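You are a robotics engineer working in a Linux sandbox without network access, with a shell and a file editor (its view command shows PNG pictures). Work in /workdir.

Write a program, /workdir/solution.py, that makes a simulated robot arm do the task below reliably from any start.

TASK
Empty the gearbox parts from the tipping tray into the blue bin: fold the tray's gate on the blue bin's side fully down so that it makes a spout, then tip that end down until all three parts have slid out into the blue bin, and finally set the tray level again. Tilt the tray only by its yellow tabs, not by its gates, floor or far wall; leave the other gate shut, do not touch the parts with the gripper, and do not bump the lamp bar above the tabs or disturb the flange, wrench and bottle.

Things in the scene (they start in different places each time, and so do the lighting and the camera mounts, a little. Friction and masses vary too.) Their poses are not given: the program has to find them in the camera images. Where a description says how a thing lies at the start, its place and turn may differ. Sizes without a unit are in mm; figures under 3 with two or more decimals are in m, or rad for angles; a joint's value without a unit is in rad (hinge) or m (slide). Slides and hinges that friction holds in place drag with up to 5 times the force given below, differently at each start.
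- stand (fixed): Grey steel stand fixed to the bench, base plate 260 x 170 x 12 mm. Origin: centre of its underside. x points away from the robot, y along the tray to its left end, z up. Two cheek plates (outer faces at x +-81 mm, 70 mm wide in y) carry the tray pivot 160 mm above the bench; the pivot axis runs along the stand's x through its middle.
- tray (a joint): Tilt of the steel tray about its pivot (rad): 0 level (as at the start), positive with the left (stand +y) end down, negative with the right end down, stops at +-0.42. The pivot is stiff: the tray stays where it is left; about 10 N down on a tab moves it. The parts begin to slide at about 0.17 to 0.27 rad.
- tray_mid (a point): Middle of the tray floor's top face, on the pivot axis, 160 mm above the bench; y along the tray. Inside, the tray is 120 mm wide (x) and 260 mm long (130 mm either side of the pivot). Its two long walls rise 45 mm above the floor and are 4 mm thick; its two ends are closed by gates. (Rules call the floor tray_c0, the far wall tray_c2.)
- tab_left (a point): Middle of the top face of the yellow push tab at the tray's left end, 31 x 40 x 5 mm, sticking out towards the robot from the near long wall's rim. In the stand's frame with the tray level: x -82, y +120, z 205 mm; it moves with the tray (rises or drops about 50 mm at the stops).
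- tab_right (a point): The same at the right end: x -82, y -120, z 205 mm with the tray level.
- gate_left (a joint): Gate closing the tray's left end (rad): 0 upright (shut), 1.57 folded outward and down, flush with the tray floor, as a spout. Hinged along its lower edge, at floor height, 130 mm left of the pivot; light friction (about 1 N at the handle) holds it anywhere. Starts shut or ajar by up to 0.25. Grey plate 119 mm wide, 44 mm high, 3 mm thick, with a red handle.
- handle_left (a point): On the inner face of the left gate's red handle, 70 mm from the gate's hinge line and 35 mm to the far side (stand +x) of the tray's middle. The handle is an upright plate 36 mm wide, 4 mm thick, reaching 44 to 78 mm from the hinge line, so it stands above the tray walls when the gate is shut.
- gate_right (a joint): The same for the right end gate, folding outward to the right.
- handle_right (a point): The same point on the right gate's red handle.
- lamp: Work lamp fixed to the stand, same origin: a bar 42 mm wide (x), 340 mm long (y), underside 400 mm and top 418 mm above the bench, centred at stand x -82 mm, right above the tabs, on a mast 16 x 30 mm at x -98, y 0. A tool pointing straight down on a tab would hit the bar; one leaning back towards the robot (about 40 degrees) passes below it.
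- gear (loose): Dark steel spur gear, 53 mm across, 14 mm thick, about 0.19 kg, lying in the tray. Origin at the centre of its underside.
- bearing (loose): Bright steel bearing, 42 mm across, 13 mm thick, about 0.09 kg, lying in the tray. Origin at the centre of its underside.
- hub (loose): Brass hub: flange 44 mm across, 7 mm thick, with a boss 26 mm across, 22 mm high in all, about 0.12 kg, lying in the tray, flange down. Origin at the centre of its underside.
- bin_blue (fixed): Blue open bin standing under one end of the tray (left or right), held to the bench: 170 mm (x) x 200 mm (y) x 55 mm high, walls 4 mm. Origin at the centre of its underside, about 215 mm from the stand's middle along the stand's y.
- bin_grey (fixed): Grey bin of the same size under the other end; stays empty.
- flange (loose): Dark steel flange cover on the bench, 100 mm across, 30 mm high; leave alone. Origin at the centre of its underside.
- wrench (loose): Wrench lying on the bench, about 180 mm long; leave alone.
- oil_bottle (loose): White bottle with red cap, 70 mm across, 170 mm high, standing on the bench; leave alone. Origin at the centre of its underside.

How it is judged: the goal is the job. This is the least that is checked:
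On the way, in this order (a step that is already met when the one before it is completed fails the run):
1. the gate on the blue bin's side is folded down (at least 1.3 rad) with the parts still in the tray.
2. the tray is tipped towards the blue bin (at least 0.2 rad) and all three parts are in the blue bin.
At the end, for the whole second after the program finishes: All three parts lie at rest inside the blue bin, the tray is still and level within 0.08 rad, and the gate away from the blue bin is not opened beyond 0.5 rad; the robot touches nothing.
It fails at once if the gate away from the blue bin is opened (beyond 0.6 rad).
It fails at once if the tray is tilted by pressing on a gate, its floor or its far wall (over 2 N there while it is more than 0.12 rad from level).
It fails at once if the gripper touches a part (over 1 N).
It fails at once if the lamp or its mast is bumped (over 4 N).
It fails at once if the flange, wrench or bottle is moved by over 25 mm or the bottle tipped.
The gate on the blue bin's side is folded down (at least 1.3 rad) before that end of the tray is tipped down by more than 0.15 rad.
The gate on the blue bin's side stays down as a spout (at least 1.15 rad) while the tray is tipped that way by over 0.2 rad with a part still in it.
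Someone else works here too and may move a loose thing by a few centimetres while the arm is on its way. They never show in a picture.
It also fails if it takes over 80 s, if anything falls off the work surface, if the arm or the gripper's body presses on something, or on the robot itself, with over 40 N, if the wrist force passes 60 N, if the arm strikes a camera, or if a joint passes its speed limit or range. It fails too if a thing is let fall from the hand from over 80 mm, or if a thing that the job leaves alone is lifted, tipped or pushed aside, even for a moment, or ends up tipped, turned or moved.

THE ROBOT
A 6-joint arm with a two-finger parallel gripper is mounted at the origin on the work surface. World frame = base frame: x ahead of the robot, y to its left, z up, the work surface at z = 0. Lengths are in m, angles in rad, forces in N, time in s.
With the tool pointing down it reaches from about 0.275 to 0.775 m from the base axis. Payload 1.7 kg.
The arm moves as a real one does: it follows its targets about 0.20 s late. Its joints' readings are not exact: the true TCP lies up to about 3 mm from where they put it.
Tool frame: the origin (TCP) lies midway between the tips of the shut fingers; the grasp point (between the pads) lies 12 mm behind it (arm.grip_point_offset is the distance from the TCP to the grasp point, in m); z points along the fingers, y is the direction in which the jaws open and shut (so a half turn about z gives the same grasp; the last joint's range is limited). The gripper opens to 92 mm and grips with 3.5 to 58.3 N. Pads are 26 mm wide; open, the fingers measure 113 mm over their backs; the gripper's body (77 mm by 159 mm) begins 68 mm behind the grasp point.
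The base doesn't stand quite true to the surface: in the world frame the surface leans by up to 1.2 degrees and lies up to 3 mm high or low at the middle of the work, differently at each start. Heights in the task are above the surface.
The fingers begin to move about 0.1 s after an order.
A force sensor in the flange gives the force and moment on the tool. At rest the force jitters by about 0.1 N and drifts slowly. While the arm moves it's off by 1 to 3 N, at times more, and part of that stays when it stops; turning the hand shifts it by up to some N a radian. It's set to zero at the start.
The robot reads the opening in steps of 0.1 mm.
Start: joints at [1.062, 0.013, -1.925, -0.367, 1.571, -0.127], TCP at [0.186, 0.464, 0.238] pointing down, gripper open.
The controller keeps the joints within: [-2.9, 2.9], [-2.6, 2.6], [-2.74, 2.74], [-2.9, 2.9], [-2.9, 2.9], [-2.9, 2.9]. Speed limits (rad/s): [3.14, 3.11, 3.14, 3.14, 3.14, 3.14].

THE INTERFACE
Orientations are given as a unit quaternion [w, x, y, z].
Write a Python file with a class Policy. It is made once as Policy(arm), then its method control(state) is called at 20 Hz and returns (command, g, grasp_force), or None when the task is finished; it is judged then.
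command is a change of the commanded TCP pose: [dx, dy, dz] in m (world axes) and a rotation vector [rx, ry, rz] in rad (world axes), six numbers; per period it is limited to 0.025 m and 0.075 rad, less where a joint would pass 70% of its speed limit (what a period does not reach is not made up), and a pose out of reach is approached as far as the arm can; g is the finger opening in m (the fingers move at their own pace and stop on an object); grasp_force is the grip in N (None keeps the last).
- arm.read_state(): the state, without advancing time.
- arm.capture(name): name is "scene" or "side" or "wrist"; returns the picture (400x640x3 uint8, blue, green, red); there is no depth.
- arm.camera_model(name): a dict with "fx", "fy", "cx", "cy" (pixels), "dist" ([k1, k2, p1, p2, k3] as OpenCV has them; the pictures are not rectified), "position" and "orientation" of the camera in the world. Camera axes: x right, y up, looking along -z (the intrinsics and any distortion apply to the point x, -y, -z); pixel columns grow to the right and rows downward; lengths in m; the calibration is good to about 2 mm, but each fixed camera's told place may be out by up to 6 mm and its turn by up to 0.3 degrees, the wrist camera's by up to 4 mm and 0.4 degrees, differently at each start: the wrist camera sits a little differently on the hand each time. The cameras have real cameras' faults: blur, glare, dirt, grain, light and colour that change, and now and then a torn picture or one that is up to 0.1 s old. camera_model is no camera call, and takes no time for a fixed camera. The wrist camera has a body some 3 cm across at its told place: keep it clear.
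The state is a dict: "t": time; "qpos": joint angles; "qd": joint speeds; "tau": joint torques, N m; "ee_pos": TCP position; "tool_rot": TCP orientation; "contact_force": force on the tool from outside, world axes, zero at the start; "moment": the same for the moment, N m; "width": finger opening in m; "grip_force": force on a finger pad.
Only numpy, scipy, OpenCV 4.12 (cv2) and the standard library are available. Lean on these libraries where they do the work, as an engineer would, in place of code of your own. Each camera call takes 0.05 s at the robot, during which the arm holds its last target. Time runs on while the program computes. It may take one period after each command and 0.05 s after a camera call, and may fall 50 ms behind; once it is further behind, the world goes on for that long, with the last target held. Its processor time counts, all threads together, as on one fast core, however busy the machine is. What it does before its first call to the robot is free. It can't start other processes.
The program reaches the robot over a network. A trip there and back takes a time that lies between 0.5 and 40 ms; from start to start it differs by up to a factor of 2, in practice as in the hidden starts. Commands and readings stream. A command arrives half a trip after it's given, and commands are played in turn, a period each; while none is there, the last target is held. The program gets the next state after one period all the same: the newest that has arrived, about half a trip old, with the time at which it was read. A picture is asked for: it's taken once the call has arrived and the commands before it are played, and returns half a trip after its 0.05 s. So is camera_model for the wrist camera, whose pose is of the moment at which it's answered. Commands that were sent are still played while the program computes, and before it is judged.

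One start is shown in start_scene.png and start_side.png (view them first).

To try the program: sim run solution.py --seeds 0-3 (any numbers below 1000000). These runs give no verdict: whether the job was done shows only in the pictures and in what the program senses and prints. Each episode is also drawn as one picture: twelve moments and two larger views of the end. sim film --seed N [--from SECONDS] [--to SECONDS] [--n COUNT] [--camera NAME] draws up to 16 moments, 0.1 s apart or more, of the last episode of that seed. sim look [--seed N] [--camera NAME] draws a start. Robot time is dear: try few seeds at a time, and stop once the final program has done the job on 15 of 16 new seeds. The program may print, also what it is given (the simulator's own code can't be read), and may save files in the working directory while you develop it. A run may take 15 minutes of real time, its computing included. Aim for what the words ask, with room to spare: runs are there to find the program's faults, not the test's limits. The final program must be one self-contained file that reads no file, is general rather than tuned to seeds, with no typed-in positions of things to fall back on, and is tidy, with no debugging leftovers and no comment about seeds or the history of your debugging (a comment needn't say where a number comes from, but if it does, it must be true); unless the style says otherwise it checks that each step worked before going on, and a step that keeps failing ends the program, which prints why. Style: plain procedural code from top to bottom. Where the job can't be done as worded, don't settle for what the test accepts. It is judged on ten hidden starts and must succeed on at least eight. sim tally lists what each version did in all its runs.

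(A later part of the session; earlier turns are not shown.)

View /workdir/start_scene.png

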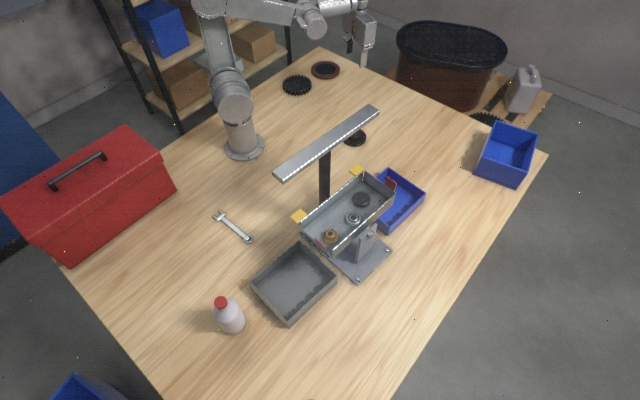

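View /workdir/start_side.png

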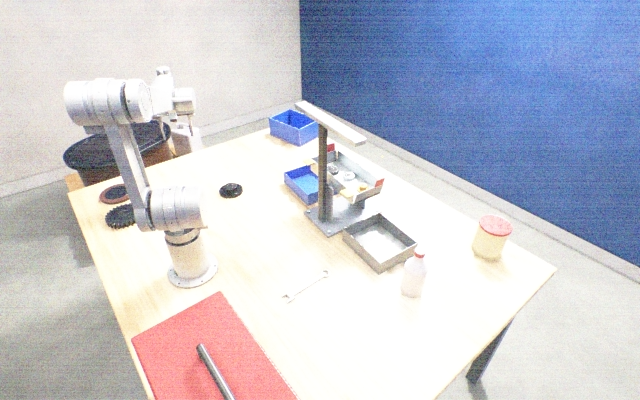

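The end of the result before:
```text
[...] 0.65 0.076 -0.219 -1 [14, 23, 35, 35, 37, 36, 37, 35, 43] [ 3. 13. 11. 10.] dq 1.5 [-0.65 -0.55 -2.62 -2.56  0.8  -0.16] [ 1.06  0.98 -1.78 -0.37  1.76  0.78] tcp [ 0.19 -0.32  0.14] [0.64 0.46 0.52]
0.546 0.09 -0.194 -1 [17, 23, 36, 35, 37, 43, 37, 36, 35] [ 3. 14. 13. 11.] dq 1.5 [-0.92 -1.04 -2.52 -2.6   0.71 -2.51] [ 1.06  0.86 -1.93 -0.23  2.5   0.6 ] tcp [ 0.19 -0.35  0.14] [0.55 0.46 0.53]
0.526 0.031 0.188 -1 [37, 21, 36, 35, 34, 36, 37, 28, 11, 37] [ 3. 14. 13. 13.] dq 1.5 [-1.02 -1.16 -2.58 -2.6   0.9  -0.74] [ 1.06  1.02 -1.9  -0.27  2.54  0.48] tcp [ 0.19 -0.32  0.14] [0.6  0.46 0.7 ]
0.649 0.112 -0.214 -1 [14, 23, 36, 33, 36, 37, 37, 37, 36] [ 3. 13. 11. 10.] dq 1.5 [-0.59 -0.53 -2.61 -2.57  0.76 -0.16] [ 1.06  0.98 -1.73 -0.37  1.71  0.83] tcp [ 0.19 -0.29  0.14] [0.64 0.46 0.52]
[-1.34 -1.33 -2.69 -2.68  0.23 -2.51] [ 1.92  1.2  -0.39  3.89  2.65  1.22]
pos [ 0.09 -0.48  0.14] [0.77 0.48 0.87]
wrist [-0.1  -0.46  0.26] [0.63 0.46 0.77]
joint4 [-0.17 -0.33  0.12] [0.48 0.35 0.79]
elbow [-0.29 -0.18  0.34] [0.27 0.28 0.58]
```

```bash
cd /workdir; python3 - <<'E'
s=open('solution.py').read()
a=s.index("def curve(");b=s.index("def lookout_joints")
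s=s[:a]+'''def curve(start, goal, bulge, shares):
    """Joint angles along a cubic; `bulge` (..., 2, 6) pulls its first and second half off the straight line."""
    pulls = 6.75 * stack(shares * (1 - shares) ** 2, shares ** 2 * (1 - shares))
    return start + shares[:, None] * (goal - start) + pulls @ bulge


def choose_bulge(stand, start, goal, opening):
    """A bulge that gives the curve about as much room as its ends have, by a narrowing random search."""
    shares = ease(26 * PERIOD)[:-1]

    def room_along(q):
        return clearance(q, stand, np.full(q.shape[1], stand.tilt), opening, False)

    enough = min(room_along(np.array([[start, goal]])).min(), AMPLE_ROOM) - 0.004
    random = np.random.default_rng(0)
    bulge = np.zeros((2, 6))
    for size in np.r_[0.0, np.tile((0.2, 0.1, 0.05), 5)]:
        bulges = bulge + size * random.normal(size=(80 if size else 1, 2, 6))
        bulges[0] = bulge
        room = room_along(curve(start, goal, bulges, shares))
        best = roomiest(room, np.linalg.norm(bulges, axis=(1, 2)))
        bulge = bulges[best]
        if room[best].min() > enough:
            break
    insist_on_room(room[best])
    return bulge


'''+s[b:]
s=s.replace("from scipy.stats import qmc\n","")
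a=s.index("    span = np.linalg.norm(arm.joint4");b=s.index("def roomiest")
s=s[:a]+'''    column = box_distance(np.moveaxis(arm.joint4, -1, 0), (0, 0, 0), (0, 0, SHOULDER_Z)) - 0.1
    reach = UPPER_ARM + FOREARM - np.linalg.norm(arm.joint4 - arm.shoulder, axis=-1)
    ahead = np.cross(arm.wrist, arm.normal)[..., 2] - 0.06          # the wrist stays off the base's axis
    joints = np.minimum.reduce([2 * (q[..., 2] + 2.74), 2.9 - np.abs(q[..., 3:]).max(axis=-1), q[..., 4] - 0.25])
    return np.minimum.reduce([(obstacles - radii).min(axis=-1), column, reach, ahead,
                              0.1 * joints, CEILING - arm.pos[..., 2]])


'''+s[b:]
s=s.replace("AMPLE_ROOM = 0.035","AMPLE_ROOM, CEILING = 0.035, 0.6")
open('solution.py','w').write(s)
E
time OMP_NUM_THREADS=1 python3 t2.py 60
```

```text
0.51 -0.12 -0.22 1 [50, 22, 17, -14, 35, 25, 22, 28, 20, 18] [ 3. 13. 15. 12.] dq 1.5 [-1.25 -1.17 -2.65 -2.47  0.74 -1.88] [ 1.06  0.93 -1.93  0.05  2.69  0.43] tcp [ 0.19 -0.33  0.15] [0.61 0.46 0.56]
0.51 -0.12 -0.22 -1 [50, 21, 24, -14, 37, 24, 19, 38, 22, 18] [ 3. 13. 14. 14.] dq 1.4 [-1.26 -1.16 -2.52 -2.52  0.7  -1.79] [ 1.06  0.85 -1.93 -0.26  2.53  0.59] tcp [ 0.19 -0.43  0.14] [0.51 0.46 0.57]
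0.51 -0.12 0.22 1 [42, 23, 17, -14, 26, 22, 15, 39, 20, 19] [ 4. 14. 14. 13.] dq 1.5 [-1.12 -1.17 -2.61 -2.65  0.62 -2.49] [ 1.06  0.71 -1.36  0.61  2.5   0.83] tcp [ 0.19 -0.37  0.15] [0.52 0.46 0.55]
0.51 -0.12 0.22 -1 [42, 21, 22, -14, 38, 28, 21, 17, -1, 19] [ 4. 13. 15. 13.] dq 1.3 [-1.35 -1.16 -2.63 -2.23  0.52 -1.26] [ 1.06  0.7  -1.63 -0.23  2.51  0.42] tcp [ 0.19 -0.47  0.14] [0.59 0.46 0.57]
0.51 0 -0.22 1 [50, 22, 16, -14, 38, 23, 16, 25, 19, 18] [ 3. 14. 15. 13.] dq 1.3 [-1.06 -1.21 -2.66 -2.52  0.83 -2.5 ] [ 1.06  0.97 -1.83  0.16  2.65  0.55] tcp [ 0.19 -0.26  0.09] [0.61 0.46 0.58]
0.51 0 -0.22 -1 [50, 21, 22, -14, 36, 23, 20, 38, 22, 19] [ 3. 13. 14. 12.] dq 1.5 [-1.02 -1.21 -2.6  -2.57  0.71 -2.47] [ 1.06  0.75 -1.69  0.39  2.52  0.74] tcp [ 0.19 -0.34  0.14] [0.51 0.46 0.57]
0.51 0 0.22 1 [65, 23, -3, -14, 33, 22, 16, 32, 23, 19] [ 4. 14. 13. 12.] dq 1.4 [-1.01 -1.21 -2.63 -2.35  0.59 -1.26] [ 1.06  0.84 -1.87 -0.15  2.5   1.02] tcp [ 0.19 -0.28  0.16] [0.55 0.46 0.54]
0.51 0 0.22 -1 [65, 21, 27, -14, 37, 28, 20, 24, 16, 19] [ 4. 13. 14. 13.] dq 1.4 [-1.21 -1.21 -2.57 -2.53  0.49 -1.29] [ 1.06  0.87 -1.87 -0.15  2.51  1.02] tcp [ 0.19 -0.33  0.14] [0.59 0.46 0.57]
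0.51 0.12 -0.22 1 [49, 22, 24, -15, 42, 26, 21, 17, 14, 19] [ 2. 14. 14. 13.] dq 1.3 [-0.8  -1.16 -2.64 -2.07  0.67 -1.95] [ 1.06  0.89 -1.59 -0.19  2.62  0.82] tcp [ 0.19 -0.12  0.09] [0.6  0.46 0.58]
0.51 0.12 -0.22 -1 [49, 13, 9, -14, 35, 25, 19, 36, 23, 15] [ 2. 14. 14. 13.] dq 1.5 [-0.73 -1.16 -2.68 -2.58  0.54 -2.46] [ 1.06  0.79 -1.93 -0.25  2.51  0.73] tcp [ 0.19 -0.22  0.14] [0.51 0.46 0.57]
0.51 0.12 0.22 1 [66, 22, 18, -14, 35, 22, 22, 28, 19, 18] [ 3. 13. 15. 12.] dq 1.5 [-0.79 -1.18 -2.65 -2.42  0.64 -1.85] [ 1.1   0.91 -1.88  0.02  2.69  0.46] tcp [ 0.19 -0.15  0.15] [0.52 0.46 0.55]
0.51 0.12 0.22 -1 [66, 21, 24, -14, 37, 24, 19, 34, 20, 15] [ 3. 13. 14. 15.] dq 1.4 [-0.79 -1.16 -2.64 -2.57  0.92 -1.76] [ 1.33  0.79 -1.88 -0.23  2.53  0.45] tcp [ 0.14 -0.25  0.14] [0.59 0.57 0.54]
0.66 -0.12 -0.22 1 [63, 22, 21, -14, 34, 25, 23, 37, 24, 19] [ 3. 12. 13. 11.] dq 1.5 [-0.94 -0.56 -2.57 -2.61  1.13 -0.44] [ 1.06  1.06 -1.37 -0.37  2.14  0.19] tcp [ 0.19 -0.4   0.15] [0.76 0.46 0.54]
0.66 -0.12 -0.22 -1 [63, 21, 25, -14, 38, 24, 23, 37, 20, 19] [ 3. 12. 14. 12.] dq 1.5 [-1.09 -0.57 -2.58 -2.43  1.15 -0.42] [ 1.06  0.98 -1.57 -0.37  2.11  0.43] tcp [ 0.19 -0.5   0.14] [0.66 0.46 0.58]
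0.66 -0.12 0.22 1 [39, 22, 20, -14, 34, 22, 18, 36, 23, 19] [ 3. 12. 14. 12.] dq 1.5 [-0.98 -0.47 -2.58 -2.53  1.4  -0.79] [ 1.06  1.05 -1.6  -0.37  2.47 -0.12] tcp [ 0.19 -0.43  0.15] [0.67 0.46 0.53]
0.66 -0.12 0.22 -1 [39, 21, 26, -14, 38, 29, 23, 36, 21, 18] [ 3. 12. 16. 12.] dq 1.5 [-1.13 -0.47 -2.49 -2.55  1.36 -0.92] [ 1.06  1.06 -0.98 -0.37  2.42  0.02] tcp [ 0.19 -0.53  0.14] [0.74 0.46 0.54]
0.66 0 -0.22 1 [63, 22, 22, -14, 34, 23, 23, 41, 22, 19] [ 3. 13. 14. 12.] dq 1.5 [-0.75 -0.52 -2.55 -2.55  0.94 -0.47] [ 1.06  1.11 -1.19 -0.37  2.09  0.49] tcp [ 0.19 -0.3   0.15] [0.76 0.46 0.56]
0.66 0 -0.22 -1 [63, 21, 23, -14, 38, 23, 21, 37, 21, 21] [ 3. 12. 12. 12.] dq 1.5 [-0.73 -0.52 -2.57 -2.62  0.93 -0.39] [ 1.06  0.98 -1.82 -0.37  1.94  0.56] tcp [ 0.19 -0.31  0.14] [0.66 0.46 0.57]
0.66 0 0.22 1 [52, 22, 21, -14, 34, 23, 18, 37, 22, 19] [ 3. 12. 12. 12.] dq 1.5 [-0.81 -0.52 -2.57 -2.49  1.37 -0.65] [ 1.06  0.96 -1.71 -0.37  2.43 -0.01] tcp [ 0.19 -0.32  0.15] [0.67 0.46 0.53]
0.66 0 0.22 -1 [52, 21, 26, -14, 38, 29, 23, 38, 22, 17] [ 3. 12. 16. 12.] dq 1.5 [-0.96 -0.52 -2.46 -2.48  1.25 -0.71] [ 1.06  0.97 -1.3  -0.37  2.32  0.19] tcp [ 0.19 -0.44  0.14] [0.74 0.46 0.53]
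0.66 0.12 -0.22 1 [79, 22, 22, -14, 44, 24, 22, 30, 23, 18] [ 3. 15. 14. 11.] dq 1.5 [-0.26 -0.58 -2.61 -2.55  0.79 -0.33] [ 1.06  1.2  -0.84 -0.37  1.82  0.61] tcp [ 0.19 -0.05  0.15] [0.76 0.46 0.59]
0.66 0.12 -0.22 -1 [79, 14, 16, -14, 35, 22, 17, 37, 21, 21] [ 3. 12. 12. 12.] dq 1.5 [-0.32 -0.47 -2.53 -2.51  0.75 -0.43] [ 1.06  1.   -1.67 -0.37  1.93  0.85] tcp [ 0.19 -0.13  0.14] [0.65 0.46 0.57]
0.66 0.12 0.22 1 [63, 22, 21, -14, 34, 25, 22, 37, 22, 19] [ 3. 12. 14. 12.] dq 1.3 [-0.6  -0.47 -2.5  -2.36  1.2  -0.49] [ 1.06  1.04 -1.47 -0.37  2.24  0.25] tcp [ 0.19 -0.24  0.09] [0.67 0.46 0.51]
0.66 0.12 0.22 -1 [63, 21, 25, -14, 38, 28, 23, 37, 22, 19] [ 3. 12. 16. 12.] dq 1.5 [-0.74 -0.56 -2.55 -2.5   1.26 -0.5 ] [ 1.06  0.98 -1.48 -0.37  2.17  0.36] tcp [ 0.19 -0.34  0.14] [0.74 0.46 0.57]
0.606 -0.055 -0.202 1 [59, 22, 21, -14, 38, 18, 22, 42, 22, 19] [ 3. 12. 14. 12.] dq 1.5 [-0.93 -0.77 -2.6  -2.58  0.82 -0.61] [ 1.06  0.98 -1.56 -0.37  2.28  0.54] tcp [ 0.19 -0.33  0.15] [0.7  0.46 0.56]
0.606 -0.055 -0.202 -1 [59, 21, 24, -14, 38, 22, 23, 37, 23, 16] [ 3. 13. 14. 12.] dq 1.5 [-1.05 -0.77 -2.59 -2.54  0.87 -0.41] [ 1.06  0.94 -1.89 -0.37  2.08  0.48] tcp [ 0.19 -0.43  0.14] [0.61 0.46 0.51]
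0.512 0.075 0.182 1 [66, 22, 17, -14, 35, 23, 22, 29, 19, 18] [ 4. 15. 15. 11.] dq 1.5 [-0.88 -1.18 -2.6  -2.54  0.75 -1.94] [ 1.16  0.95 -1.87 -0.16  2.6   0.4 ] tcp [ 0.19 -0.19  0.15] [0.53 0.46 0.55]
0.512 0.075 0.182 -1 [66, 21, 24, -14, 36, 24, 19, 31, 17, 12] [ 4. 13. 14. 13.] dq 1.4 [-0.89 -1.28 -2.53 -2.59  0.72 -1.85] [ 1.06  0.86 -1.87 -0.19  2.53  0.56] tcp [ 0.19 -0.28  0.14] [0.58 0.46 0.58]
0.601 0.055 0.019 1 [58, 22, 21, -14, 38, 19, 21, 42, 22, 19] [ 3. 12. 14. 12.] dq 1.5 [-0.76 -0.8  -2.62 -2.36  0.85 -0.66] [ 1.06  0.99 -1.62 -0.37  2.32  0.5 ] tcp [ 0.19 -0.25  0.15] [0.65 0.46 0.57]
0.601 0.055 0.019 -1 [58, 21, 25, -14, 38, 22, 22, 38, 23, 19] [ 3. 13. 14. 11.] dq 1.5 [-0.98 -0.8  -2.59 -2.46  0.92 -0.45] [ 1.06  0.9  -1.87 -0.37  2.13  0.46] tcp [ 0.19 -0.37  0.14] [0.64 0.46 0.57]
0.65 0.076 -0.219 1 [72, 22, 22, -15, 44, 24, 22, 35, 22, 17] [ 3. 13. 14. 12.] dq 1.4 [-0.61 -0.55 -2.54 -2.54  0.83 -0.35] [ 1.06  1.13 -1.06 -0.37  1.95  0.55] tcp [ 0.19 -0.25  0.15] [0.75 0.46 0.56]
0.65 0.076 -0.219 -1 [72, 14, 13, -14, 35, 23, 19, 37, 22, 21] [ 3. 12. 12. 12.] dq 1.5 [-0.56 -0.55 -2.56 -2.56  0.8  -0.32] [ 1.06  0.98 -1.78 -0.37  1.8   0.78] tcp [ 0.19 -0.24  0.14] [0.64 0.46 0.58]
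0.639 -0.112 0.101 1 [52, 22, 21, -14, 34, 23, 18, 37, 22, 19] [ 3. 12. 14. 12.] dq 1.5 [-1.   -0.57 -2.61 -2.56  1.34 -0.72] [ 1.06  0.96 -1.77 -0.37  2.49 -0.04] tcp [ 0.19 -0.41  0.15] [0.67 0.46 0.53]
0.639 -0.112 0.101 -1 [52, 21, 26, -14, 38, 29, 23, 36, 22, 18] [ 3. 12. 16. 12.] dq 1.5 [-1.15 -0.57 -2.52 -2.55  1.29 -0.79] [ 1.06  0.95 -1.28 -0.37  2.36  0.13] tcp [ 0.19 -0.51  0.14] [0.69 0.46 0.53]
0.536 0.087 0.018 1 [40, 22, 17, -14, 38, 26, 21, 28, 20, 18] [ 3. 13. 14. 12.] dq 1.5 [-0.84 -1.24 -2.65 -2.37  0.68 -1.54] [ 1.06  0.93 -1.78 -0.21  2.66  0.64] tcp [ 0.19 -0.18  0.15] [0.58 0.46 0.57]
0.536 0.087 0.018 -1 [40, 21, 24, -14, 37, 24, 19, 38, 22, 19] [ 3. 13. 14. 12.] dq 1.5 [-0.83 -1.08 -2.55 -2.39  0.8  -1.79] [ 1.06  0.77 -1.93 -0.37  2.53  0.6 ] tcp [ 0.19 -0.25  0.14] [0.57 0.46 0.57]
0.555 -0.019 -0.208 1 [60, 22, 20, -14, 36, 19, 21, 30, 16, 18] [ 3. 13. 14. 11.] dq 1.5 [-0.99 -1.03 -2.66 -2.5   0.88 -0.43] [ 1.06  0.99 -1.7  -0.37  2.53  0.46] tcp [ 0.19 -0.3   0.15] [0.65 0.46 0.58]
0.555 -0.019 -0.208 -1 [60, 21, 24, -14, 37, 24, 19, 34, 23, 16] [ 3. 13. 14. 13.] dq 1.5 [-1.01 -1.03 -2.61 -2.56  0.8  -1.7 ] [ 1.06  0.91 -1.93 -0.37  2.53  0.45] tcp [ 0.19 -0.33  0.14] [0.56 0.46 0.53]
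0.529 0.041 0.065 1 [65, 22, 17, -14, 35, 25, 23, 28, 22, 18] [ 4. 13. 15. 11.] dq 1.5 [-0.93 -1.17 -2.65 -2.41  0.65 -1.48] [ 1.06  0.91 -1.88 -0.19  2.68  0.45] tcp [ 0.19 -0.22  0.15] [0.57 0.46 0.55]
0.529 0.041 0.065 -1 [65, 21, 24, -14, 37, 24, 19, 36, 20, 15] [ 4. 13. 14. 13.] dq 1.5 [-0.94 -1.13 -2.64 -2.55  0.93 -1.74] [ 1.06  0.79 -1.88 -0.26  2.53  0.45] tcp [ 0.19 -0.31  0.14] [0.57 0.46 0.54]
0.602 -0.028 0.219 1 [35, 22, 21, -14, 37, 18, 18, 37, 22, 19] [ 3. 12. 14. 12.] dq 1.4 [-0.93 -0.8  -2.63 -2.54  0.87 -0.78] [ 1.06  0.99 -1.91 -0.37  2.52  1.  ] tcp [ 0.19 -0.33  0.15] [0.61 0.46 0.55]
0.602 -0.028 0.219 -1 [35, 21, 22, -14, 38, 28, 22, 30, 18, 21] [ 3. 12. 15. 13.] dq 1.5 [-1.07 -0.8  -2.56 -2.53  0.61 -0.85] [ 1.06  0.95 -1.51 -0.37  2.39  0.78] tcp [ 0.19 -0.44  0.14] [0.68 0.46 0.57]
0.657 0.045 0.066 1 [63, 22, 21, -14, 34, 25, 22, 37, 24, 19] [ 3. 12. 14. 11.] dq 1.5 [-0.71 -0.61 -2.6  -2.44  1.16 -0.47] [ 1.06  1.03 -1.47 -0.37  2.2   0.28] tcp [ 0.19 -0.28  0.09] [0.69 0.46 0.41]
0.657 0.045 0.066 -1 [63, 21, 25, -14, 38, 25, 23, 37, 20, 19] [ 3. 12. 16. 12.] dq 1.3 [-0.86 -0.53 -2.62 -2.49  1.2  -0.47] [ 1.06  0.97 -1.58 -0.37  2.14  0.39] tcp [ 0.19 -0.39  0.14] [0.7  0.46 0.58]
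0.613 -0.027 -0.161 1 [59, 22, 21, -14, 38, 18, 22, 42, 22, 19] [ 3. 12. 14. 12.] dq 1.5 [-0.88 -0.75 -2.59 -2.58  0.82 -0.6 ] [ 1.06  0.99 -1.53 -0.37  2.26  0.54] tcp [ 0.19 -0.31  0.15] [0.7  0.46 0.56]
0.613 -0.027 -0.161 -1 [59, 21, 24, -14, 38, 22, 23, 37, 24, 16] [ 3. 13. 14. 12.] dq 1.5 [-0.99 -0.75 -2.58 -2.49  1.02 -0.4 ] [ 1.06  0.94 -1.88 -0.37  2.07  0.49] tcp [ 0.19 -0.42  0.14] [0.62 0.46 0.47]
0.618 0.006 -0.083 1 [59, 22, 21, -14, 38, 18, 22, 42, 22, 19] [ 3. 12. 14. 12.] dq 1.5 [-0.82 -0.72 -2.59 -2.6   0.84 -0.62] [ 1.06  0.99 -1.54 -0.37  2.29  0.51] tcp [ 0.19 -0.29  0.15] [0.69 0.46 0.55]
0.618 0.006 -0.083 -1 [59, 21, 25, -14, 38, 22, 23, 37, 24, 17] [ 3. 12. 14. 11.] dq 1.5 [-0.94 -0.72 -2.58 -2.51  1.06 -0.41] [ 1.06  0.95 -1.84 -0.37  2.09  0.43] tcp [ 0.19 -0.4   0.14] [0.64 0.46 0.58]
0.583 0.093 0.191 1 [41, 22, 16, -14, 34, 18, 19, 35, 22, 19] [ 3. 12. 13. 12.] dq 1.5 [-0.71 -0.86 -2.66 -2.55  1.16 -0.57] [ 1.06  0.94 -1.78 -0.37  2.32  0.17] tcp [ 0.19 -0.23  0.15] [0.6  0.46 0.51]
0.583 0.093 0.191 -1 [41, 21, 24, -14, 38, 26, 22, 38, 21, 19] [ 3. 12. 15. 12.] dq 1.5 [-0.86 -0.86 -2.63 -2.47  1.03 -0.59] [ 1.06  0.86 -1.81 -0.37  2.24  0.35] tcp [ 0.19 -0.34  0.14] [0.66 0.46 0.57]
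0.564 0.017 -0.078 1 [59, 22, 18, -14, 38, 19, 21, 35, 21, 18] [ 3. 13. 14. 11.] dq 1.5 [-0.87 -0.99 -2.65 -2.48  0.8  -0.68] [ 1.06  0.96 -1.74 -0.37  2.34  0.57] tcp [ 0.19 -0.28  0.15] [0.63 0.46 0.57]
0.564 0.017 -0.078 -1 [59, 21, 25, -14, 37, 24, 20, 38, 22, 19] [ 3. 13. 13. 11.] dq 1.5 [-1.09 -0.99 -2.57 -2.43  0.85 -0.76] [ 1.06  0.84 -1.93 -0.37  2.3   0.53] tcp [ 0.19 -0.33  0.14] [0.59 0.46 0.57]
0.599 -0.039 -0.048 1 [58, 22, 19, -14, 34, 20, 19, 35, 22, 19] [ 3. 12. 13. 12.] dq 1.5 [-0.92 -0.81 -2.64 -2.55  1.15 -0.54] [ 1.06  0.94 -1.73 -0.37  2.29  0.18] tcp [ 0.19 -0.34  0.15] [0.66 0.46 0.51]
0.599 -0.039 -0.048 -1 [58, 21, 25, -14, 38, 25, 22, 38, 23, 19] [ 3. 12. 15. 11.] dq 1.5 [-1.07 -0.81 -2.61 -2.42  1.02 -0.55] [ 1.06  0.87 -1.79 -0.37  2.22  0.38] tcp [ 0.19 -0.43  0.14] [0.63 0.46 0.57]
0.644 -0.065 0.054 1 [62, 22, 21, -14, 34, 24, 18, 37, 22, 19] [ 3. 12. 12. 12.] dq 1.5 [-0.92 -0.58 -2.58 -2.49  1.3  -0.61] [ 1.06  0.96 -1.7  -0.37  2.38  0.04] tcp [ 0.19 -0.37  0.15] [0.68 0.46 0.51]
0.644 -0.065 0.054 -1 [62, 21, 25, -14, 38, 28, 23, 38, 22, 17] [ 3. 12. 16. 12.] dq 1.5 [-1.07 -0.58 -2.49 -2.46  1.2  -0.65] [ 1.06  0.93 -1.44 -0.37  2.28  0.25] tcp [ 0.19 -0.47  0.14] [0.69 0.46 0.53]
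0.523 0.08 0.126 1 [66, 22, 17, -14, 35, 25, 23, 28, 22, 18] [ 3. 13. 15. 12.] dq 1.5 [-0.99 -1.14 -2.65 -2.39  0.64 -1.46] [ 1.06  0.9  -1.88 -0.25  2.62  0.47] tcp [ 0.19 -0.21  0.15] [0.55 0.46 0.55]
0.523 0.08 0.126 -1 [66, 21, 24, -14, 37, 24, 19, 38, 20, 14] [ 3. 13. 14. 13.] dq 1.5 [-0.86 -1.14 -2.64 -2.53  0.91 -1.72] [ 1.06  0.79 -1.88 -0.25  2.53  0.47] tcp [ 0.19 -0.28  0.14] [0.58 0.46 0.57]
0.546 0.09 -0.194 1 [61, 22, 23, -14, 44, 26, 21, 19, 16, 17] [ 3. 14. 14. 13.] dq 1.5 [-0.87 -1.04 -2.64 -2.64  0.66 -0.97] [ 1.06  0.93 -1.53 -0.37  2.6   0.66] tcp [ 0.19 -0.19  0.09] [0.64 0.46 0.58]
0.546 0.09 -0.194 -1 [61, 17, 22, -14, 35, 24, 18, 37, 23, 16] [ 3. 13. 14. 13.] dq 1.4 [-0.99 -1.04 -2.6  -2.6   0.63 -2.51] [ 1.06  0.86 -1.89 -0.23  2.5   0.6 ] tcp [ 0.19 -0.35  0.14] [0.55 0.46 0.52]
0.56 -0.084 -0.022 1 [43, 22, 16, -14, 39, 25, 18, 37, 22, 18] [ 3. 12. 14. 12.] dq 1.5 [-1.07 -0.98 -2.63 -2.45  0.65 -0.69] [ 1.06  0.91 -1.93 -0.37  2.45  1.22] tcp [ 0.19 -0.37  0.15] [0.61 0.46 0.55]
0.56 -0.084 -0.022 -1 [43, 21, 26, -14, 38, 28, 22, 34, 19, 18] [ 3. 13. 15. 12.] dq 1.5 [-1.28 -0.98 -2.63 -2.56  0.58 -0.74] [ 1.06  0.96 -1.8  -0.37  2.34  0.53] tcp [ 0.19 -0.46  0.14] [0.59 0.46 0.57]
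0.629 -0.065 -0.197 1 [63, 22, 21, -14, 38, 20, 22, 42, 22, 19] [ 3. 12. 14. 12.] dq 1.5 [-0.92 -0.65 -2.64 -2.59  0.88 -0.6 ] [ 1.06  1.01 -1.48 -0.37  2.27  0.54] tcp [ 0.19 -0.34  0.15] [0.73 0.46 0.55]
0.629 -0.065 -0.197 -1 [63, 21, 25, -14, 38, 23, 23, 37, 24, 18] [ 3. 12. 14. 13.] dq 1.5 [-1.04 -0.65 -2.56 -2.47  1.07 -0.45] [ 1.06  0.96 -1.79 -0.37  2.07  0.45] tcp [ 0.19 -0.45  0.14] [0.63 0.46 0.58]
0.571 -0.072 -0.18 1 [58, 22, 18, -14, 38, 19, 21, 42, 22, 18] [ 3. 12. 14. 11.] dq 1.5 [-1.02 -0.94 -2.65 -2.45  0.85 -0.72] [ 1.06  0.98 -1.75 -0.37  2.37  0.5 ] tcp [ 0.19 -0.34  0.15] [0.66 0.46 0.57]
0.571 -0.072 -0.18 -1 [58, 21, 25, -14, 38, 22, 20, 38, 21, 19] [ 3. 13. 12. 12.] dq 1.5 [-1.23 -0.94 -2.63 -2.51  0.92 -0.61] [ 1.06  0.89 -1.93 -0.37  2.18  0.46] tcp [ 0.19 -0.38  0.14] [0.58 0.46 0.57]
0.597 -0.048 0.076 1 [45, 22, 23, -14, 35, 22, 16, 37, 22, 19] [ 3. 13. 14. 12.] dq 1.5 [-0.96 -0.82 -2.63 -2.56  1.19 -0.67] [ 1.06  0.94 -1.88 -0.37  2.44  0.1 ] tcp [ 0.19 -0.35  0.15] [0.63 0.46 0.51]
0.597 -0.048 0.076 -1 [45, 21, 23, -14, 38, 28, 22, 35, 21, 18] [ 3. 12. 15. 12.] dq 1.5 [-1.1  -0.82 -2.57 -2.57  0.66 -0.72] [ 1.06  0.98 -1.64 -0.37  2.33  0.46] tcp [ 0.19 -0.45  0.14] [0.64 0.46 0.58]
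0.54 0.106 -0.059 1 [53, 22, 21, -14, 43, 26, 21, 22, 19, 18] [ 2. 13. 14. 11.] dq 1.5 [-0.79 -1.12 -2.63 -2.38  0.72 -1.64] [ 1.06  0.96 -1.64 -0.03  2.7   0.55] tcp [ 0.19 -0.15  0.15] [0.6  0.46 0.58]
0.54 0.106 -0.059 -1 [53, 21, 22, -14, 35, 25, 18, 37, 23, 16] [ 2. 13. 14. 13.] dq 1.5 [-0.79 -1.05 -2.6  -2.5   0.73 -2.14] [ 1.06  0.89 -1.93 -0.37  2.53  0.51] tcp [ 0.19 -0.24  0.14] [0.56 0.46 0.53]
0.526 0.031 0.188 1 [66, 22, 17, -14, 35, 22, 22, 30, 22, 19] [ 4. 15. 15. 12.] dq 1.5 [-0.93 -1.15 -2.59 -2.57  0.62 -1.  ] [ 1.06  1.02 -1.88 -0.24  2.51  0.71] tcp [ 0.19 -0.29  0.15] [0.54 0.46 0.55]
0.526 0.031 0.188 -1 [66, 21, 26, -14, 35, 21, 20, 28, 17, 14] [ 4. 13. 14. 14.] dq 1.5 [-1.13 -1.15 -2.65 -2.6   0.71 -0.88] [ 1.06  0.79 -1.88 -0.24  2.38  0.48] tcp [ 0.19 -0.31  0.14] [0.6  0.46 0.56]
0.576 0.109 -0.0 1 [58, 22, 21, -14, 35, 19, 23, 34, 22, 19] [ 2. 13. 14. 13.] dq 1.5 [-0.69 -0.88 -2.63 -2.65  0.88 -0.57] [ 1.06  1.   -1.57 -0.37  2.22  0.45] tcp [ 0.19 -0.26  0.15] [0.63 0.46 0.57]
0.576 0.109 -0.0 -1 [58, 21, 25, -14, 37, 21, 20, 37, 23, 16] [ 2. 13. 12. 13.] dq 1.5 [-0.89 -0.88 -2.63 -2.52  0.8  -0.64] [ 1.06  0.92 -1.93 -0.37  2.2   0.49] tcp [ 0.19 -0.27  0.14] [0.61 0.46 0.52]
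0.574 0.029 0.218 1 [59, 22, 21, -14, 39, 25, 18, 37, 22, 19] [ 4. 12. 14. 12.] dq 1.5 [-0.86 -0.94 -2.63 -2.47  0.68 -0.72] [ 1.06  0.94 -1.88 -0.37  2.48  1.16] tcp [ 0.19 -0.28  0.15] [0.59 0.46 0.55]
0.574 0.029 0.218 -1 [59, 21, 26, -14, 38, 28, 22, 30, 18, 19] [ 4. 13. 15. 12.] dq 1.5 [-1.07 -0.94 -2.62 -2.6   0.62 -0.77] [ 1.06  0.97 -1.73 -0.37  2.35  0.73] tcp [ 0.19 -0.39  0.14] [0.66 0.46 0.58]
0.652 -0.01 0.113 1 [63, 22, 21, -14, 34, 24, 21, 37, 22, 19] [ 3. 12. 14. 12.] dq 1.3 [-0.83 -0.56 -2.56 -2.45  1.28 -0.58] [ 1.06  0.98 -1.65 -0.37  2.35  0.2 ] tcp [ 0.19 -0.32  0.09] [0.68 0.46 0.51]
0.652 -0.01 0.113 -1 [63, 21, 25, -14, 38, 28, 23, 38, 20, 19] [ 3. 12. 16. 13.] dq 1.2 [-0.97 -0.56 -2.48 -2.42  1.18 -0.61] [ 1.06  0.94 -1.45 -0.37  2.26  0.27] tcp [ 0.19 -0.44  0.14] [0.71 0.46 0.57]
0.585 0.007 0.126 1 [41, 22, 23, -14, 35, 19, 15, 37, 22, 19] [ 3. 13. 14. 12.] dq 1.5 [-0.88 -0.89 -2.63 -2.75  0.86 -0.65] [ 1.06  0.99 -1.89 -0.37  2.41  0.22] tcp [ 0.19 -0.3   0.15] [0.61 0.46 0.55]
0.585 0.007 0.126 -1 [41, 21, 26, -14, 38, 28, 22, 36, 21, 18] [ 3. 13. 15. 12.] dq 1.5 [-1.1  -0.89 -2.59 -2.53  0.61 -0.69] [ 1.06  0.96 -1.74 -0.37  2.31  0.52] tcp [ 0.19 -0.41  0.14] [0.64 0.46 0.58]
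0.572 0.056 0.093 1 [44, 22, 23, -14, 35, 19, 19, 42, 23, 19] [ 3. 13. 14. 11.] dq 1.5 [-0.81 -0.94 -2.62 -2.53  0.89 -0.78] [ 1.06  1.   -1.8  -0.37  2.42  0.45] tcp [ 0.19 -0.25  0.15] [0.6  0.46 0.57]
0.572 0.056 0.093 -1 [44, 21, 26, -14, 38, 22, 22, 38, 18, 19] [ 3. 13. 15. 12.] dq 1.5 [-1.02 -0.94 -2.6  -2.45  0.97 -0.57] [ 1.06  0.87 -1.9  -0.37  2.23  0.4 ] tcp [ 0.19 -0.37  0.14] [0.62 0.46 0.57]
0.65 -0.092 0.101 1 [57, 22, 21, -14, 34, 23, 18, 37, 22, 19] [ 3. 12. 14. 12.] dq 1.5 [-0.96 -0.54 -2.58 -2.52  1.32 -0.68] [ 1.06  0.96 -1.74 -0.37  2.45 -0.02] tcp [ 0.19 -0.39  0.15] [0.68 0.46 0.53]
0.65 -0.092 0.101 -1 [57, 21, 26, -14, 38, 29, 23, 38, 22, 18] [ 3. 12. 16. 12.] dq 1.5 [-1.1  -0.54 -2.49 -2.5   1.26 -0.74] [ 1.06  0.97 -1.29 -0.37  2.34  0.17] tcp [ 0.19 -0.5   0.14] [0.7  0.46 0.53]
0.649 0.112 -0.214 1 [74, 22, 22, -14, 44, 24, 22, 30, 22, 18] [ 3. 14. 14. 12.] dq 1.4 [-0.51 -0.58 -2.52 -2.58  0.79 -0.34] [ 1.06  1.16 -0.95 -0.37  1.82  0.6 ] tcp [ 0.19 -0.23  0.15] [0.75 0.46 0.59]
0.649 0.112 -0.214 -1 [74, 14, 14, -14, 33, 23, 19, 37, 22, 21] [ 3. 12. 12. 12.] dq 1.5 [-0.56 -0.53 -2.54 -2.57  0.76 -0.31] [ 1.06  0.98 -1.73 -0.37  1.79  0.84] tcp [ 0.19 -0.22  0.14] [0.64 0.46 0.58]
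0.64 0.115 0.201 1 [63, 22, 21, -14, 34, 25, 22, 37, 22, 19] [ 3. 12. 14. 12.] dq 1.4 [-0.62 -0.57 -2.54 -2.43  1.18 -0.5 ] [ 1.06  1.01 -1.54 -0.37  2.24  0.26] tcp [ 0.19 -0.24  0.1 ] [0.65 0.46 0.51]
0.64 0.115 0.201 -1 [63, 21, 25, -14, 38, 27, 23, 36, 20, 19] [ 3. 12. 16. 12.] dq 1.5 [-0.76 -0.64 -2.6  -2.54  1.23 -0.5 ] [ 1.06  0.96 -1.59 -0.37  2.17  0.36] tcp [ 0.19 -0.34  0.14] [0.72 0.46 0.58]
0.532 0.113 0.172 1 [63, 22, 21, -14, 35, 25, 18, 31, 21, 19] [ 3. 13. 14. 13.] dq 1.5 [-0.86 -1.08 -2.64 -2.55  0.75 -0.99] [ 1.06  0.99 -1.88 -0.33  2.51  0.51] tcp [ 0.19 -0.21  0.15] [0.55 0.46 0.53]
0.532 0.113 0.172 -1 [63, 21, 25, -14, 34, 25, 20, 38, 20, 19] [ 3. 13. 14. 12.] dq 1.5 [-0.94 -1.08 -2.6  -2.48  0.91 -0.85] [ 1.06  0.9  -1.88 -0.33  2.48  0.47] tcp [ 0.19 -0.26  0.14] [0.6  0.46 0.57]
0.633 -0.005 -0.118 1 [63, 22, 21, -14, 38, 21, 22, 42, 22, 19] [ 3. 12. 14. 12.] dq 1.5 [-0.82 -0.65 -2.63 -2.57  0.86 -0.58] [ 1.06  1.02 -1.46 -0.37  2.25  0.56] tcp [ 0.19 -0.3   0.15] [0.71 0.46 0.55]
0.633 -0.005 -0.118 -1 [63, 21, 25, -14, 38, 23, 23, 37, 24, 18] [ 3. 12. 14. 13.] dq 1.5 [-0.94 -0.65 -2.56 -2.45  1.05 -0.44] [ 1.06  0.96 -1.8  -0.37  2.06  0.46] tcp [ 0.19 -0.41  0.14] [0.65 0.46 0.58]
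0.63 0.102 -0.103 1 [66, 22, 22, -14, 38, 23, 22, 39, 22, 19] [ 3. 13. 14. 12.] dq 1.5 [-0.6  -0.62 -2.59 -2.53  0.89 -0.45] [ 1.06  1.07 -1.24 -0.37  2.06  0.54] tcp [ 0.19 -0.23  0.15] [0.7  0.46 0.56]
0.63 0.102 -0.103 -1 [66, 18, 23, -14, 34, 23, 19, 37, 22, 21] [ 3. 13. 12. 12.] dq 1.5 [-0.63 -0.62 -2.61 -2.6   0.87 -0.33] [ 1.06  0.96 -1.88 -0.37  1.92  0.58] tcp [ 0.19 -0.25  0.14] [0.65 0.46 0.58]
0.591 -0.014 0.19 1 [31, 22, 21, -14, 36, 24, 18, 37, 22, 19] [ 3. 12. 14. 12.] dq 1.4 [-0.92 -0.86 -2.63 -2.46  0.61 -0.74] [ 1.06  0.98 -1.93 -0.37  2.49  0.74] tcp [ 0.19 -0.32  0.15] [0.61 0.46 0.56]
0.591 -0.014 0.19 -1 [31, 21, 21, -14, 38, 28, 22, 30, 17, 19] [ 3. 12. 15. 12.] dq 1.5 [-1.06 -0.86 -2.57 -2.46  0.56 -0.8 ] [ 1.06  0.92 -1.61 -0.37  2.37  0.88] tcp [ 0.19 -0.43  0.14] [0.67 0.46 0.57]
0.516 0.056 0.05 1 [66, 22, 16, -14, 35, 23, 15, 28, 19, 18] [ 4. 13. 14. 11.] dq 1.3 [-0.93 -1.21 -2.66 -2.44  0.6  -1.79] [ 1.06  0.98 -1.87 -0.02  2.69  0.75] tcp [ 0.19 -0.2   0.15] [0.56 0.46 0.56]
0.516 0.056 0.05 -1 [66, 21, 24, -14, 37, 24, 19, 38, 22, 15] [ 4. 13. 14. 14.] dq 1.4 [-0.92 -1.18 -2.61 -2.49  0.86 -2.  ] [ 1.19  0.77 -1.87 -0.2   2.53  0.52] tcp [ 0.19 -0.3   0.14] [0.56 0.46 0.57]
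0.514 0.053 -0.213 1 [52, 22, 20, -14, 44, 25, 21, 21, 19, 18] [ 3. 14. 15. 13.] dq 1.4 [-0.95 -1.19 -2.64 -2.34  0.76 -2.34] [ 1.06  0.92 -1.71 -0.05  2.69  0.66] tcp [ 0.19 -0.25  0.09] [0.62 0.46 0.58]
0.514 0.053 -0.213 -1 [52, 21, 19, -14, 34, 25, 18, 37, 22, 19] [ 3. 13. 14. 11.] dq 1.5 [-1.09 -1.19 -2.64 -2.68  0.71 -2.43] [ 1.06  0.85 -1.93 -0.18  2.51  0.56] tcp [ 0.19 -0.37  0.14] [0.51 0.46 0.53]
0.624 0.003 0.189 1 [44, 22, 19, -14, 37, 22, 17, 37, 22, 19] [ 3. 12. 14. 12.] dq 1.5 [-0.84 -0.69 -2.64 -2.52  1.2  -0.66] [ 1.06  0.95 -1.81 -0.37  2.43  0.02] tcp [ 0.19 -0.31  0.15] [0.64 0.46 0.51]
0.624 0.003 0.189 -1 [44, 21, 26, -14, 38, 28, 23, 36, 22, 17] [ 3. 12. 16. 12.] dq 1.5 [-0.99 -0.69 -2.54 -2.55  1.23 -0.71] [ 1.06  0.89 -1.51 -0.37  2.32  0.2 ] tcp [ 0.19 -0.42  0.14] [0.7  0.46 0.53]
0.52 0.082 -0.191 1 [53, 22, 21, -14, 44, 26, 21, 17, 15, 19] [ 3. 14. 14. 13.] dq 1.4 [-1.04 -1.15 -2.63 -2.27  0.74 -2.13] [ 1.06  0.91 -1.65 -0.19  2.62  0.68] tcp [ 0.19 -0.21  0.09] [0.62 0.46 0.58]
0.52 0.082 -0.191 -1 [53, 21, 18, -14, 34, 25, 18, 37, 22, 15] [ 3. 13. 14. 12.] dq 1.5 [-0.99 -1.15 -2.61 -2.68  0.7  -2.35] [ 1.06  0.84 -1.93 -0.25  2.52  0.59] tcp [ 0.19 -0.33  0.14] [0.52 0.46 0.53]
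0.562 -0.017 0.205 1 [57, 22, 17, -14, 36, 24, 20, 35, 22, 18] [ 4. 14. 14. 12.] dq 1.5 [-0.96 -1.   -2.56 -2.55  0.6  -0.82] [ 1.06  0.99 -1.88 -0.37  2.54  0.75] tcp [ 0.19 -0.32  0.15] [0.58 0.46 0.56]
0.562 -0.017 0.205 -1 [57, 21, 27, -14, 38, 28, 22, 30, 16, 19] [ 4. 13. 15. 13.] dq 1.3 [-1.17 -1.   -2.65 -2.5   0.56 -0.88] [ 1.06  0.92 -1.7  -0.37  2.4   0.88] tcp [ 0.19 -0.42  0.14] [0.64 0.46 0.57]
0.594 -0.058 -0.114 1 [58, 22, 20, -14, 35, 19, 21, 42, 22, 19] [ 3. 12. 14. 12.] dq 1.5 [-0.97 -0.83 -2.64 -2.46  0.89 -0.73] [ 1.06  1.   -1.71 -0.37  2.38  0.44] tcp [ 0.19 -0.34  0.15] [0.67 0.46 0.57]
0.594 -0.058 -0.114 -1 [58, 21, 24, -14, 38, 23, 22, 38, 23, 19] [ 3. 12. 15. 11.] dq 1.5 [-1.1  -0.83 -2.61 -2.4   0.97 -0.52] [ 1.06  0.88 -1.84 -0.37  2.19  0.41] tcp [ 0.19 -0.44  0.14] [0.61 0.46 0.57]
0.643 -0.066 -0.165 1 [63, 22, 21, -14, 36, 23, 22, 37, 22, 19] [ 3. 12. 14. 12.] dq 1.5 [-0.88 -0.59 -2.61 -2.61  0.92 -0.44] [ 1.06  1.03 -1.45 -0.37  2.14  0.51] tcp [ 0.19 -0.36  0.15] [0.73 0.46 0.55]
0.643 -0.066 -0.165 -1 [63, 21, 25, -14, 38, 23, 23, 37, 21, 19] [ 3. 12. 15. 12.] dq 1.4 [-1.04 -0.59 -2.64 -2.47  1.11 -0.43] [ 1.06  0.96 -1.7  -0.37  2.13  0.43] tcp [ 0.19 -0.46  0.14] [0.65 0.46 0.58]
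0.553 0.021 0.024 1 [41, 22, 21, -14, 34, 20, 18, 38, 21, 18] [ 3. 13. 14. 12.] dq 1.5 [-1.01 -1.04 -2.64 -2.57  0.87 -0.77] [ 1.06  1.   -1.87 -0.37  2.51  0.47] tcp [ 0.19 -0.28  0.15] [0.6  0.46 0.53]
0.553 0.021 0.024 -1 [41, 21, 25, -14, 38, 24, 20, 38, 20, 19] [ 3. 13. 13. 12.] dq 1.5 [-1.1  -1.04 -2.59 -2.5   0.94 -0.69] [ 1.06  0.87 -1.93 -0.37  2.24  0.43] tcp [ 0.19 -0.32  0.14] [0.59 0.46 0.57]
0.631 0.015 -0.093 1 [63, 22, 22, -14, 38, 21, 22, 42, 22, 19] [ 3. 12. 14. 12.] dq 1.5 [-0.79 -0.66 -2.63 -2.56  0.86 -0.58] [ 1.06  1.02 -1.46 -0.37  2.25  0.57] tcp [ 0.19 -0.29  0.15] [0.7  0.46 0.55]
0.631 0.015 -0.093 -1 [63, 21, 25, -14, 38, 23, 23, 37, 24, 17] [ 3. 12. 14. 13.] dq 1.5 [-0.9  -0.66 -2.57 -2.45  1.04 -0.44] [ 1.06  0.95 -1.82 -0.37  2.05  0.46] tcp [ 0.19 -0.4   0.14] [0.65 0.46 0.58]
0.572 0.076 0.056 1 [52, 22, 19, -14, 38, 19, 21, 42, 22, 18] [ 3. 12. 14. 11.] dq 1.5 [-0.76 -0.93 -2.64 -2.41  0.83 -0.69] [ 1.06  0.97 -1.72 -0.37  2.35  0.52] tcp [ 0.19 -0.23  0.15] [0.61 0.46 0.57]
0.572 0.076 0.056 -1 [52, 21, 25, -14, 37, 22, 20, 38, 22, 19] [ 3. 13. 12. 12.] dq 1.5 [-0.97 -0.93 -2.63 -2.54  0.89 -0.59] [ 1.06  0.9  -1.93 -0.37  2.16  0.48] tcp [ 0.19 -0.29  0.14] [0.62 0.46 0.57]
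0.654 -0.031 0.023 1 [63, 22, 21, -14, 34, 25, 22, 37, 22, 19] [ 3. 12. 14. 12.] dq 1.4 [-0.85 -0.55 -2.54 -2.4   1.22 -0.53] [ 1.06  1.   -1.58 -0.37  2.29  0.23] tcp [ 0.19 -0.34  0.09] [0.7  0.46 0.51]
0.654 -0.031 0.023 -1 [63, 21, 25, -14, 38, 28, 23, 38, 22, 19] [ 3. 12. 16. 12.] dq 1.3 [-0.99 -0.55 -2.55 -2.35  1.11 -0.55] [ 1.06  0.93 -1.51 -0.37  2.21  0.32] tcp [ 0.19 -0.45  0.14] [0.69 0.46 0.57]
0.599 0.084 -0.156 1 [58, 22, 22, -14, 43, 18, 22, 37, 21, 18] [ 3. 13. 14. 12.] dq 1.5 [-0.69 -0.79 -2.63 -2.51  0.81 -0.6 ] [ 1.06  1.01 -1.37 -0.37  2.26  0.55] tcp [ 0.19 -0.23  0.15] [0.69 0.46 0.57]
0.599 0.084 -0.156 -1 [58, 18, 22, -14, 34, 21, 16, 37, 23, 18] [ 3. 13. 12. 13.] dq 1.5 [-0.68 -0.79 -2.62 -2.59  0.72 -0.63] [ 1.06  0.92 -1.93 -0.37  2.24  0.59] tcp [ 0.19 -0.26  0.14] [0.61 0.46 0.58]
0.571 0.098 -0.201 1 [58, 22, 22, -15, 44, 19, 22, 27, 18, 17] [ 3. 13. 14. 13.] dq 1.5 [-0.73 -0.92 -2.65 -2.64  0.74 -0.38] [ 1.06  0.97 -1.4  -0.37  2.14  0.65] tcp [ 0.19 -0.28  0.15] [0.67 0.46 0.57]
0.571 0.098 -0.201 -1 [58, 13, 12, -14, 35, 24, 18, 37, 23, 16] [ 3. 13. 14. 13.] dq 1.5 [-0.76 -0.92 -2.58 -2.35  0.65 -1.84] [ 1.06  0.88 -1.93 -0.37  2.52  0.62] tcp [ 0.19 -0.21  0.14] [0.57 0.46 0.52]
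0.633 -0.02 0.145 1 [53, 22, 21, -14, 34, 23, 18, 37, 22, 19] [ 3. 12. 14. 12.] dq 1.5 [-0.87 -0.65 -2.62 -2.55  1.29 -0.64] [ 1.06  0.96 -1.77 -0.37  2.42  0.02] tcp [ 0.19 -0.33  0.15] [0.66 0.46 0.51]
0.633 -0.02 0.145 -1 [53, 21, 25, -14, 38, 28, 23, 38, 22, 17] [ 3. 12. 16. 12.] dq 1.5 [-1.01 -0.65 -2.52 -2.52  1.22 -0.69] [ 1.06  0.91 -1.48 -0.37  2.31  0.21] tcp [ 0.19 -0.44  0.14] [0.7  0.46 0.53]
0.511 -0.032 -0.185 1 [46, 22, 24, -14, 38, 23, 14, 28, 21, 18] [ 3. 14. 15. 11.] dq 1.5 [-1.12 -1.3  -2.61 -2.47  0.76 -1.7 ] [ 1.06  0.94 -1.91  0.06  2.69  0.66] tcp [ 0.19 -0.26  0.15] [0.61 0.46 0.52]
0.511 -0.032 -0.185 -1 [46, 21, 23, -14, 35, 25, 19, 38, 22, 19] [ 3. 13. 14. 13.] dq 1.5 [-1.11 -1.2  -2.59 -2.43  0.79 -1.93] [ 1.06  0.74 -1.93 -0.18  2.53  0.61] tcp [ 0.19 -0.37  0.14] [0.52 0.46 0.57]
0.608 -0.054 0.089 1 [49, 22, 22, -14, 36, 20, 15, 37, 22, 19] [ 3. 13. 14. 12.] dq 1.5 [-0.95 -0.76 -2.55 -2.55  1.19 -0.67] [ 1.06  0.95 -1.85 -0.37  2.44  0.08] tcp [ 0.19 -0.35  0.15] [0.64 0.46 0.51]
0.608 -0.054 0.089 -1 [49, 21, 25, -14, 38, 28, 23, 34, 21, 18] [ 3. 12. 15. 12.] dq 1.5 [-1.1  -0.76 -2.6  -2.56  0.73 -0.73] [ 1.06  0.99 -1.57 -0.37  2.33  0.42] tcp [ 0.19 -0.46  0.14] [0.66 0.46 0.58]
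0.652 -0.09 0.161 1 [50, 22, 21, -14, 34, 23, 18, 37, 22, 19] [ 3. 12. 14. 12.] dq 1.5 [-0.96 -0.53 -2.59 -2.54  1.35 -0.73] [ 1.06  0.96 -1.73 -0.37  2.5  -0.05] tcp [ 0.19 -0.39  0.15] [0.67 0.46 0.53]
0.652 -0.09 0.161 -1 [50, 21, 26, -14, 38, 29, 23, 37, 21, 18] [ 3. 12. 16. 12.] dq 1.5 [-1.1  -0.53 -2.5  -2.54  1.3  -0.81] [ 1.06  0.98 -1.2  -0.37  2.37  0.12] tcp [ 0.19 -0.5   0.14] [0.72 0.46 0.53]
0.519 -0.029 -0.031 1 [32, 22, 16, -14, 35, 23, 22, 29, 18, 18] [ 3. 13. 15. 11.] dq 1.5 [-1.08 -1.18 -2.66 -2.51  0.74 -1.92] [ 1.06  0.94 -1.93 -0.18  2.61  0.42] tcp [ 0.19 -0.27  0.15] [0.58 0.46 0.55]
0.519 -0.029 -0.031 -1 [32, 21, 24, -14, 36, 24, 19, 34, 18, 15] [ 3. 13. 14. 13.] dq 1.4 [-1.09 -1.28 -2.53 -2.56  0.71 -1.83] [ 1.06  0.86 -1.93 -0.23  2.53  0.58] tcp [ 0.19 -0.37  0.14] [0.55 0.46 0.58]
0.583 0.114 0.121 1 [55, 22, 21, -14, 38, 19, 21, 42, 22, 19] [ 2. 12. 14. 12.] dq 1.5 [-0.67 -0.85 -2.63 -2.38  0.84 -0.67] [ 1.06  0.98 -1.66 -0.37  2.33  0.5 ] tcp [ 0.19 -0.21  0.15] [0.61 0.46 0.57]
0.583 0.114 0.121 -1 [55, 21, 25, -14, 38, 22, 22, 38, 23, 19] [ 2. 13. 14. 11.] dq 1.5 [-0.89 -0.85 -2.6  -2.49  0.91 -0.46] [ 1.06  0.9  -1.9  -0.37  2.14  0.47] tcp [ 0.19 -0.32  0.14] [0.64 0.46 0.57]
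0.556 -0.055 0.16 1 [55, 22, 18, -14, 35, 24, 14, 33, 22, 18] [ 4. 15. 14. 12.] dq 1.5 [-1.04 -1.01 -2.52 -2.58  0.62 -0.86] [ 1.06  1.01 -1.88 -0.37  2.56  0.71] tcp [ 0.19 -0.35  0.15] [0.58 0.46 0.56]
0.556 -0.055 0.16 -1 [55, 21, 27, -14, 38, 28, 22, 30, 16, 18] [ 4. 13. 15. 13.] dq 1.4 [-1.24 -1.01 -2.66 -2.56  0.58 -0.92] [ 1.06  0.93 -1.69 -0.37  2.42  0.85] tcp [ 0.19 -0.45  0.14] [0.62 0.46 0.57]
0.642 0.003 -0.069 1 [63, 22, 21, -14, 37, 23, 22, 34, 22, 19] [ 3. 12. 14. 12.] dq 1.5 [-0.77 -0.61 -2.62 -2.6   0.9  -0.44] [ 1.06  1.02 -1.46 -0.37  2.13  0.52] tcp [ 0.19 -0.3   0.15] [0.71 0.46 0.55]
0.642 0.003 -0.069 -1 [63, 21, 25, -14, 38, 23, 23, 37, 19, 19] [ 3. 12. 14. 12.] dq 1.5 [-0.92 -0.61 -2.64 -2.47  1.1  -0.41] [ 1.06  0.96 -1.73 -0.37  2.09  0.43] tcp [ 0.19 -0.41  0.14] [0.66 0.46 0.58]
0.659 -0.044 -0.14 1 [63, 22, 21, -14, 36, 23, 22, 37, 24, 19] [ 3. 12. 14. 11.] dq 1.5 [-0.83 -0.6  -2.6  -2.58  0.92 -0.42] [ 1.06  1.06 -1.38 -0.37  2.11  0.51] tcp [ 0.19 -0.34  0.15] [0.74 0.46 0.55]
0.659 -0.044 -0.14 -1 [63, 21, 25, -14, 38, 23, 23, 37, 21, 19] [ 3. 12. 15. 12.] dq 1.3 [-0.99 -0.52 -2.6  -2.42  1.11 -0.41] [ 1.06  0.97 -1.65 -0.37  2.11  0.45] tcp [ 0.19 -0.45  0.14] [0.67 0.46 0.58]
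0.642 0.075 0.074 1 [63, 22, 21, -14, 34, 23, 21, 37, 22, 19] [ 3. 12. 14. 12.] dq 1.5 [-0.67 -0.59 -2.61 -2.51  0.94 -0.45] [ 1.06  1.02 -1.48 -0.37  2.17  0.49] tcp [ 0.19 -0.26  0.15] [0.68 0.46 0.56]
0.642 0.075 0.074 -1 [63, 21, 25, -14, 38, 23, 23, 37, 20, 19] [ 3. 12. 15. 12.] dq 1.3 [-0.83 -0.59 -2.64 -2.49  1.14 -0.45] [ 1.06  0.96 -1.68 -0.37  2.14  0.41] tcp [ 0.19 -0.37  0.14] [0.69 0.46 0.58]
0.654 0.102 0.109 1 [63, 22, 21, -14, 34, 25, 23, 37, 24, 19] [ 3. 12. 13. 11.] dq 1.5 [-0.61 -0.6  -2.59 -2.62  1.12 -0.44] [ 1.06  1.05 -1.4  -0.37  2.14  0.2 ] tcp [ 0.19 -0.23  0.15] [0.68 0.46 0.55]
0.654 0.102 0.109 -1 [63, 21, 25, -14, 38, 24, 23, 37, 21, 19] [ 3. 12. 14. 12.] dq 1.5 [-0.76 -0.61 -2.6  -2.44  1.14 -0.42] [ 1.06  0.97 -1.62 -0.37  2.11  0.42] tcp [ 0.19 -0.35  0.14] [0.71 0.46 0.58]
[-1.35 -1.3  -2.68 -2.75  0.49 -2.51] [ 1.33  1.2  -0.84  0.61  2.7   1.22]
pos [ 0.14 -0.53  0.09] [0.76 0.57 0.59]
wrist [ 0.03 -0.47  0.26] [0.63 0.46 0.75]
joint4 [-0.04 -0.32  0.12] [0.48 0.34 0.65]
elbow [-0.3  -0.14  0.34] [0.27 0.27 0.58]

real	0m45.735s
user	0m42.899s
sys	0m2.758s
```

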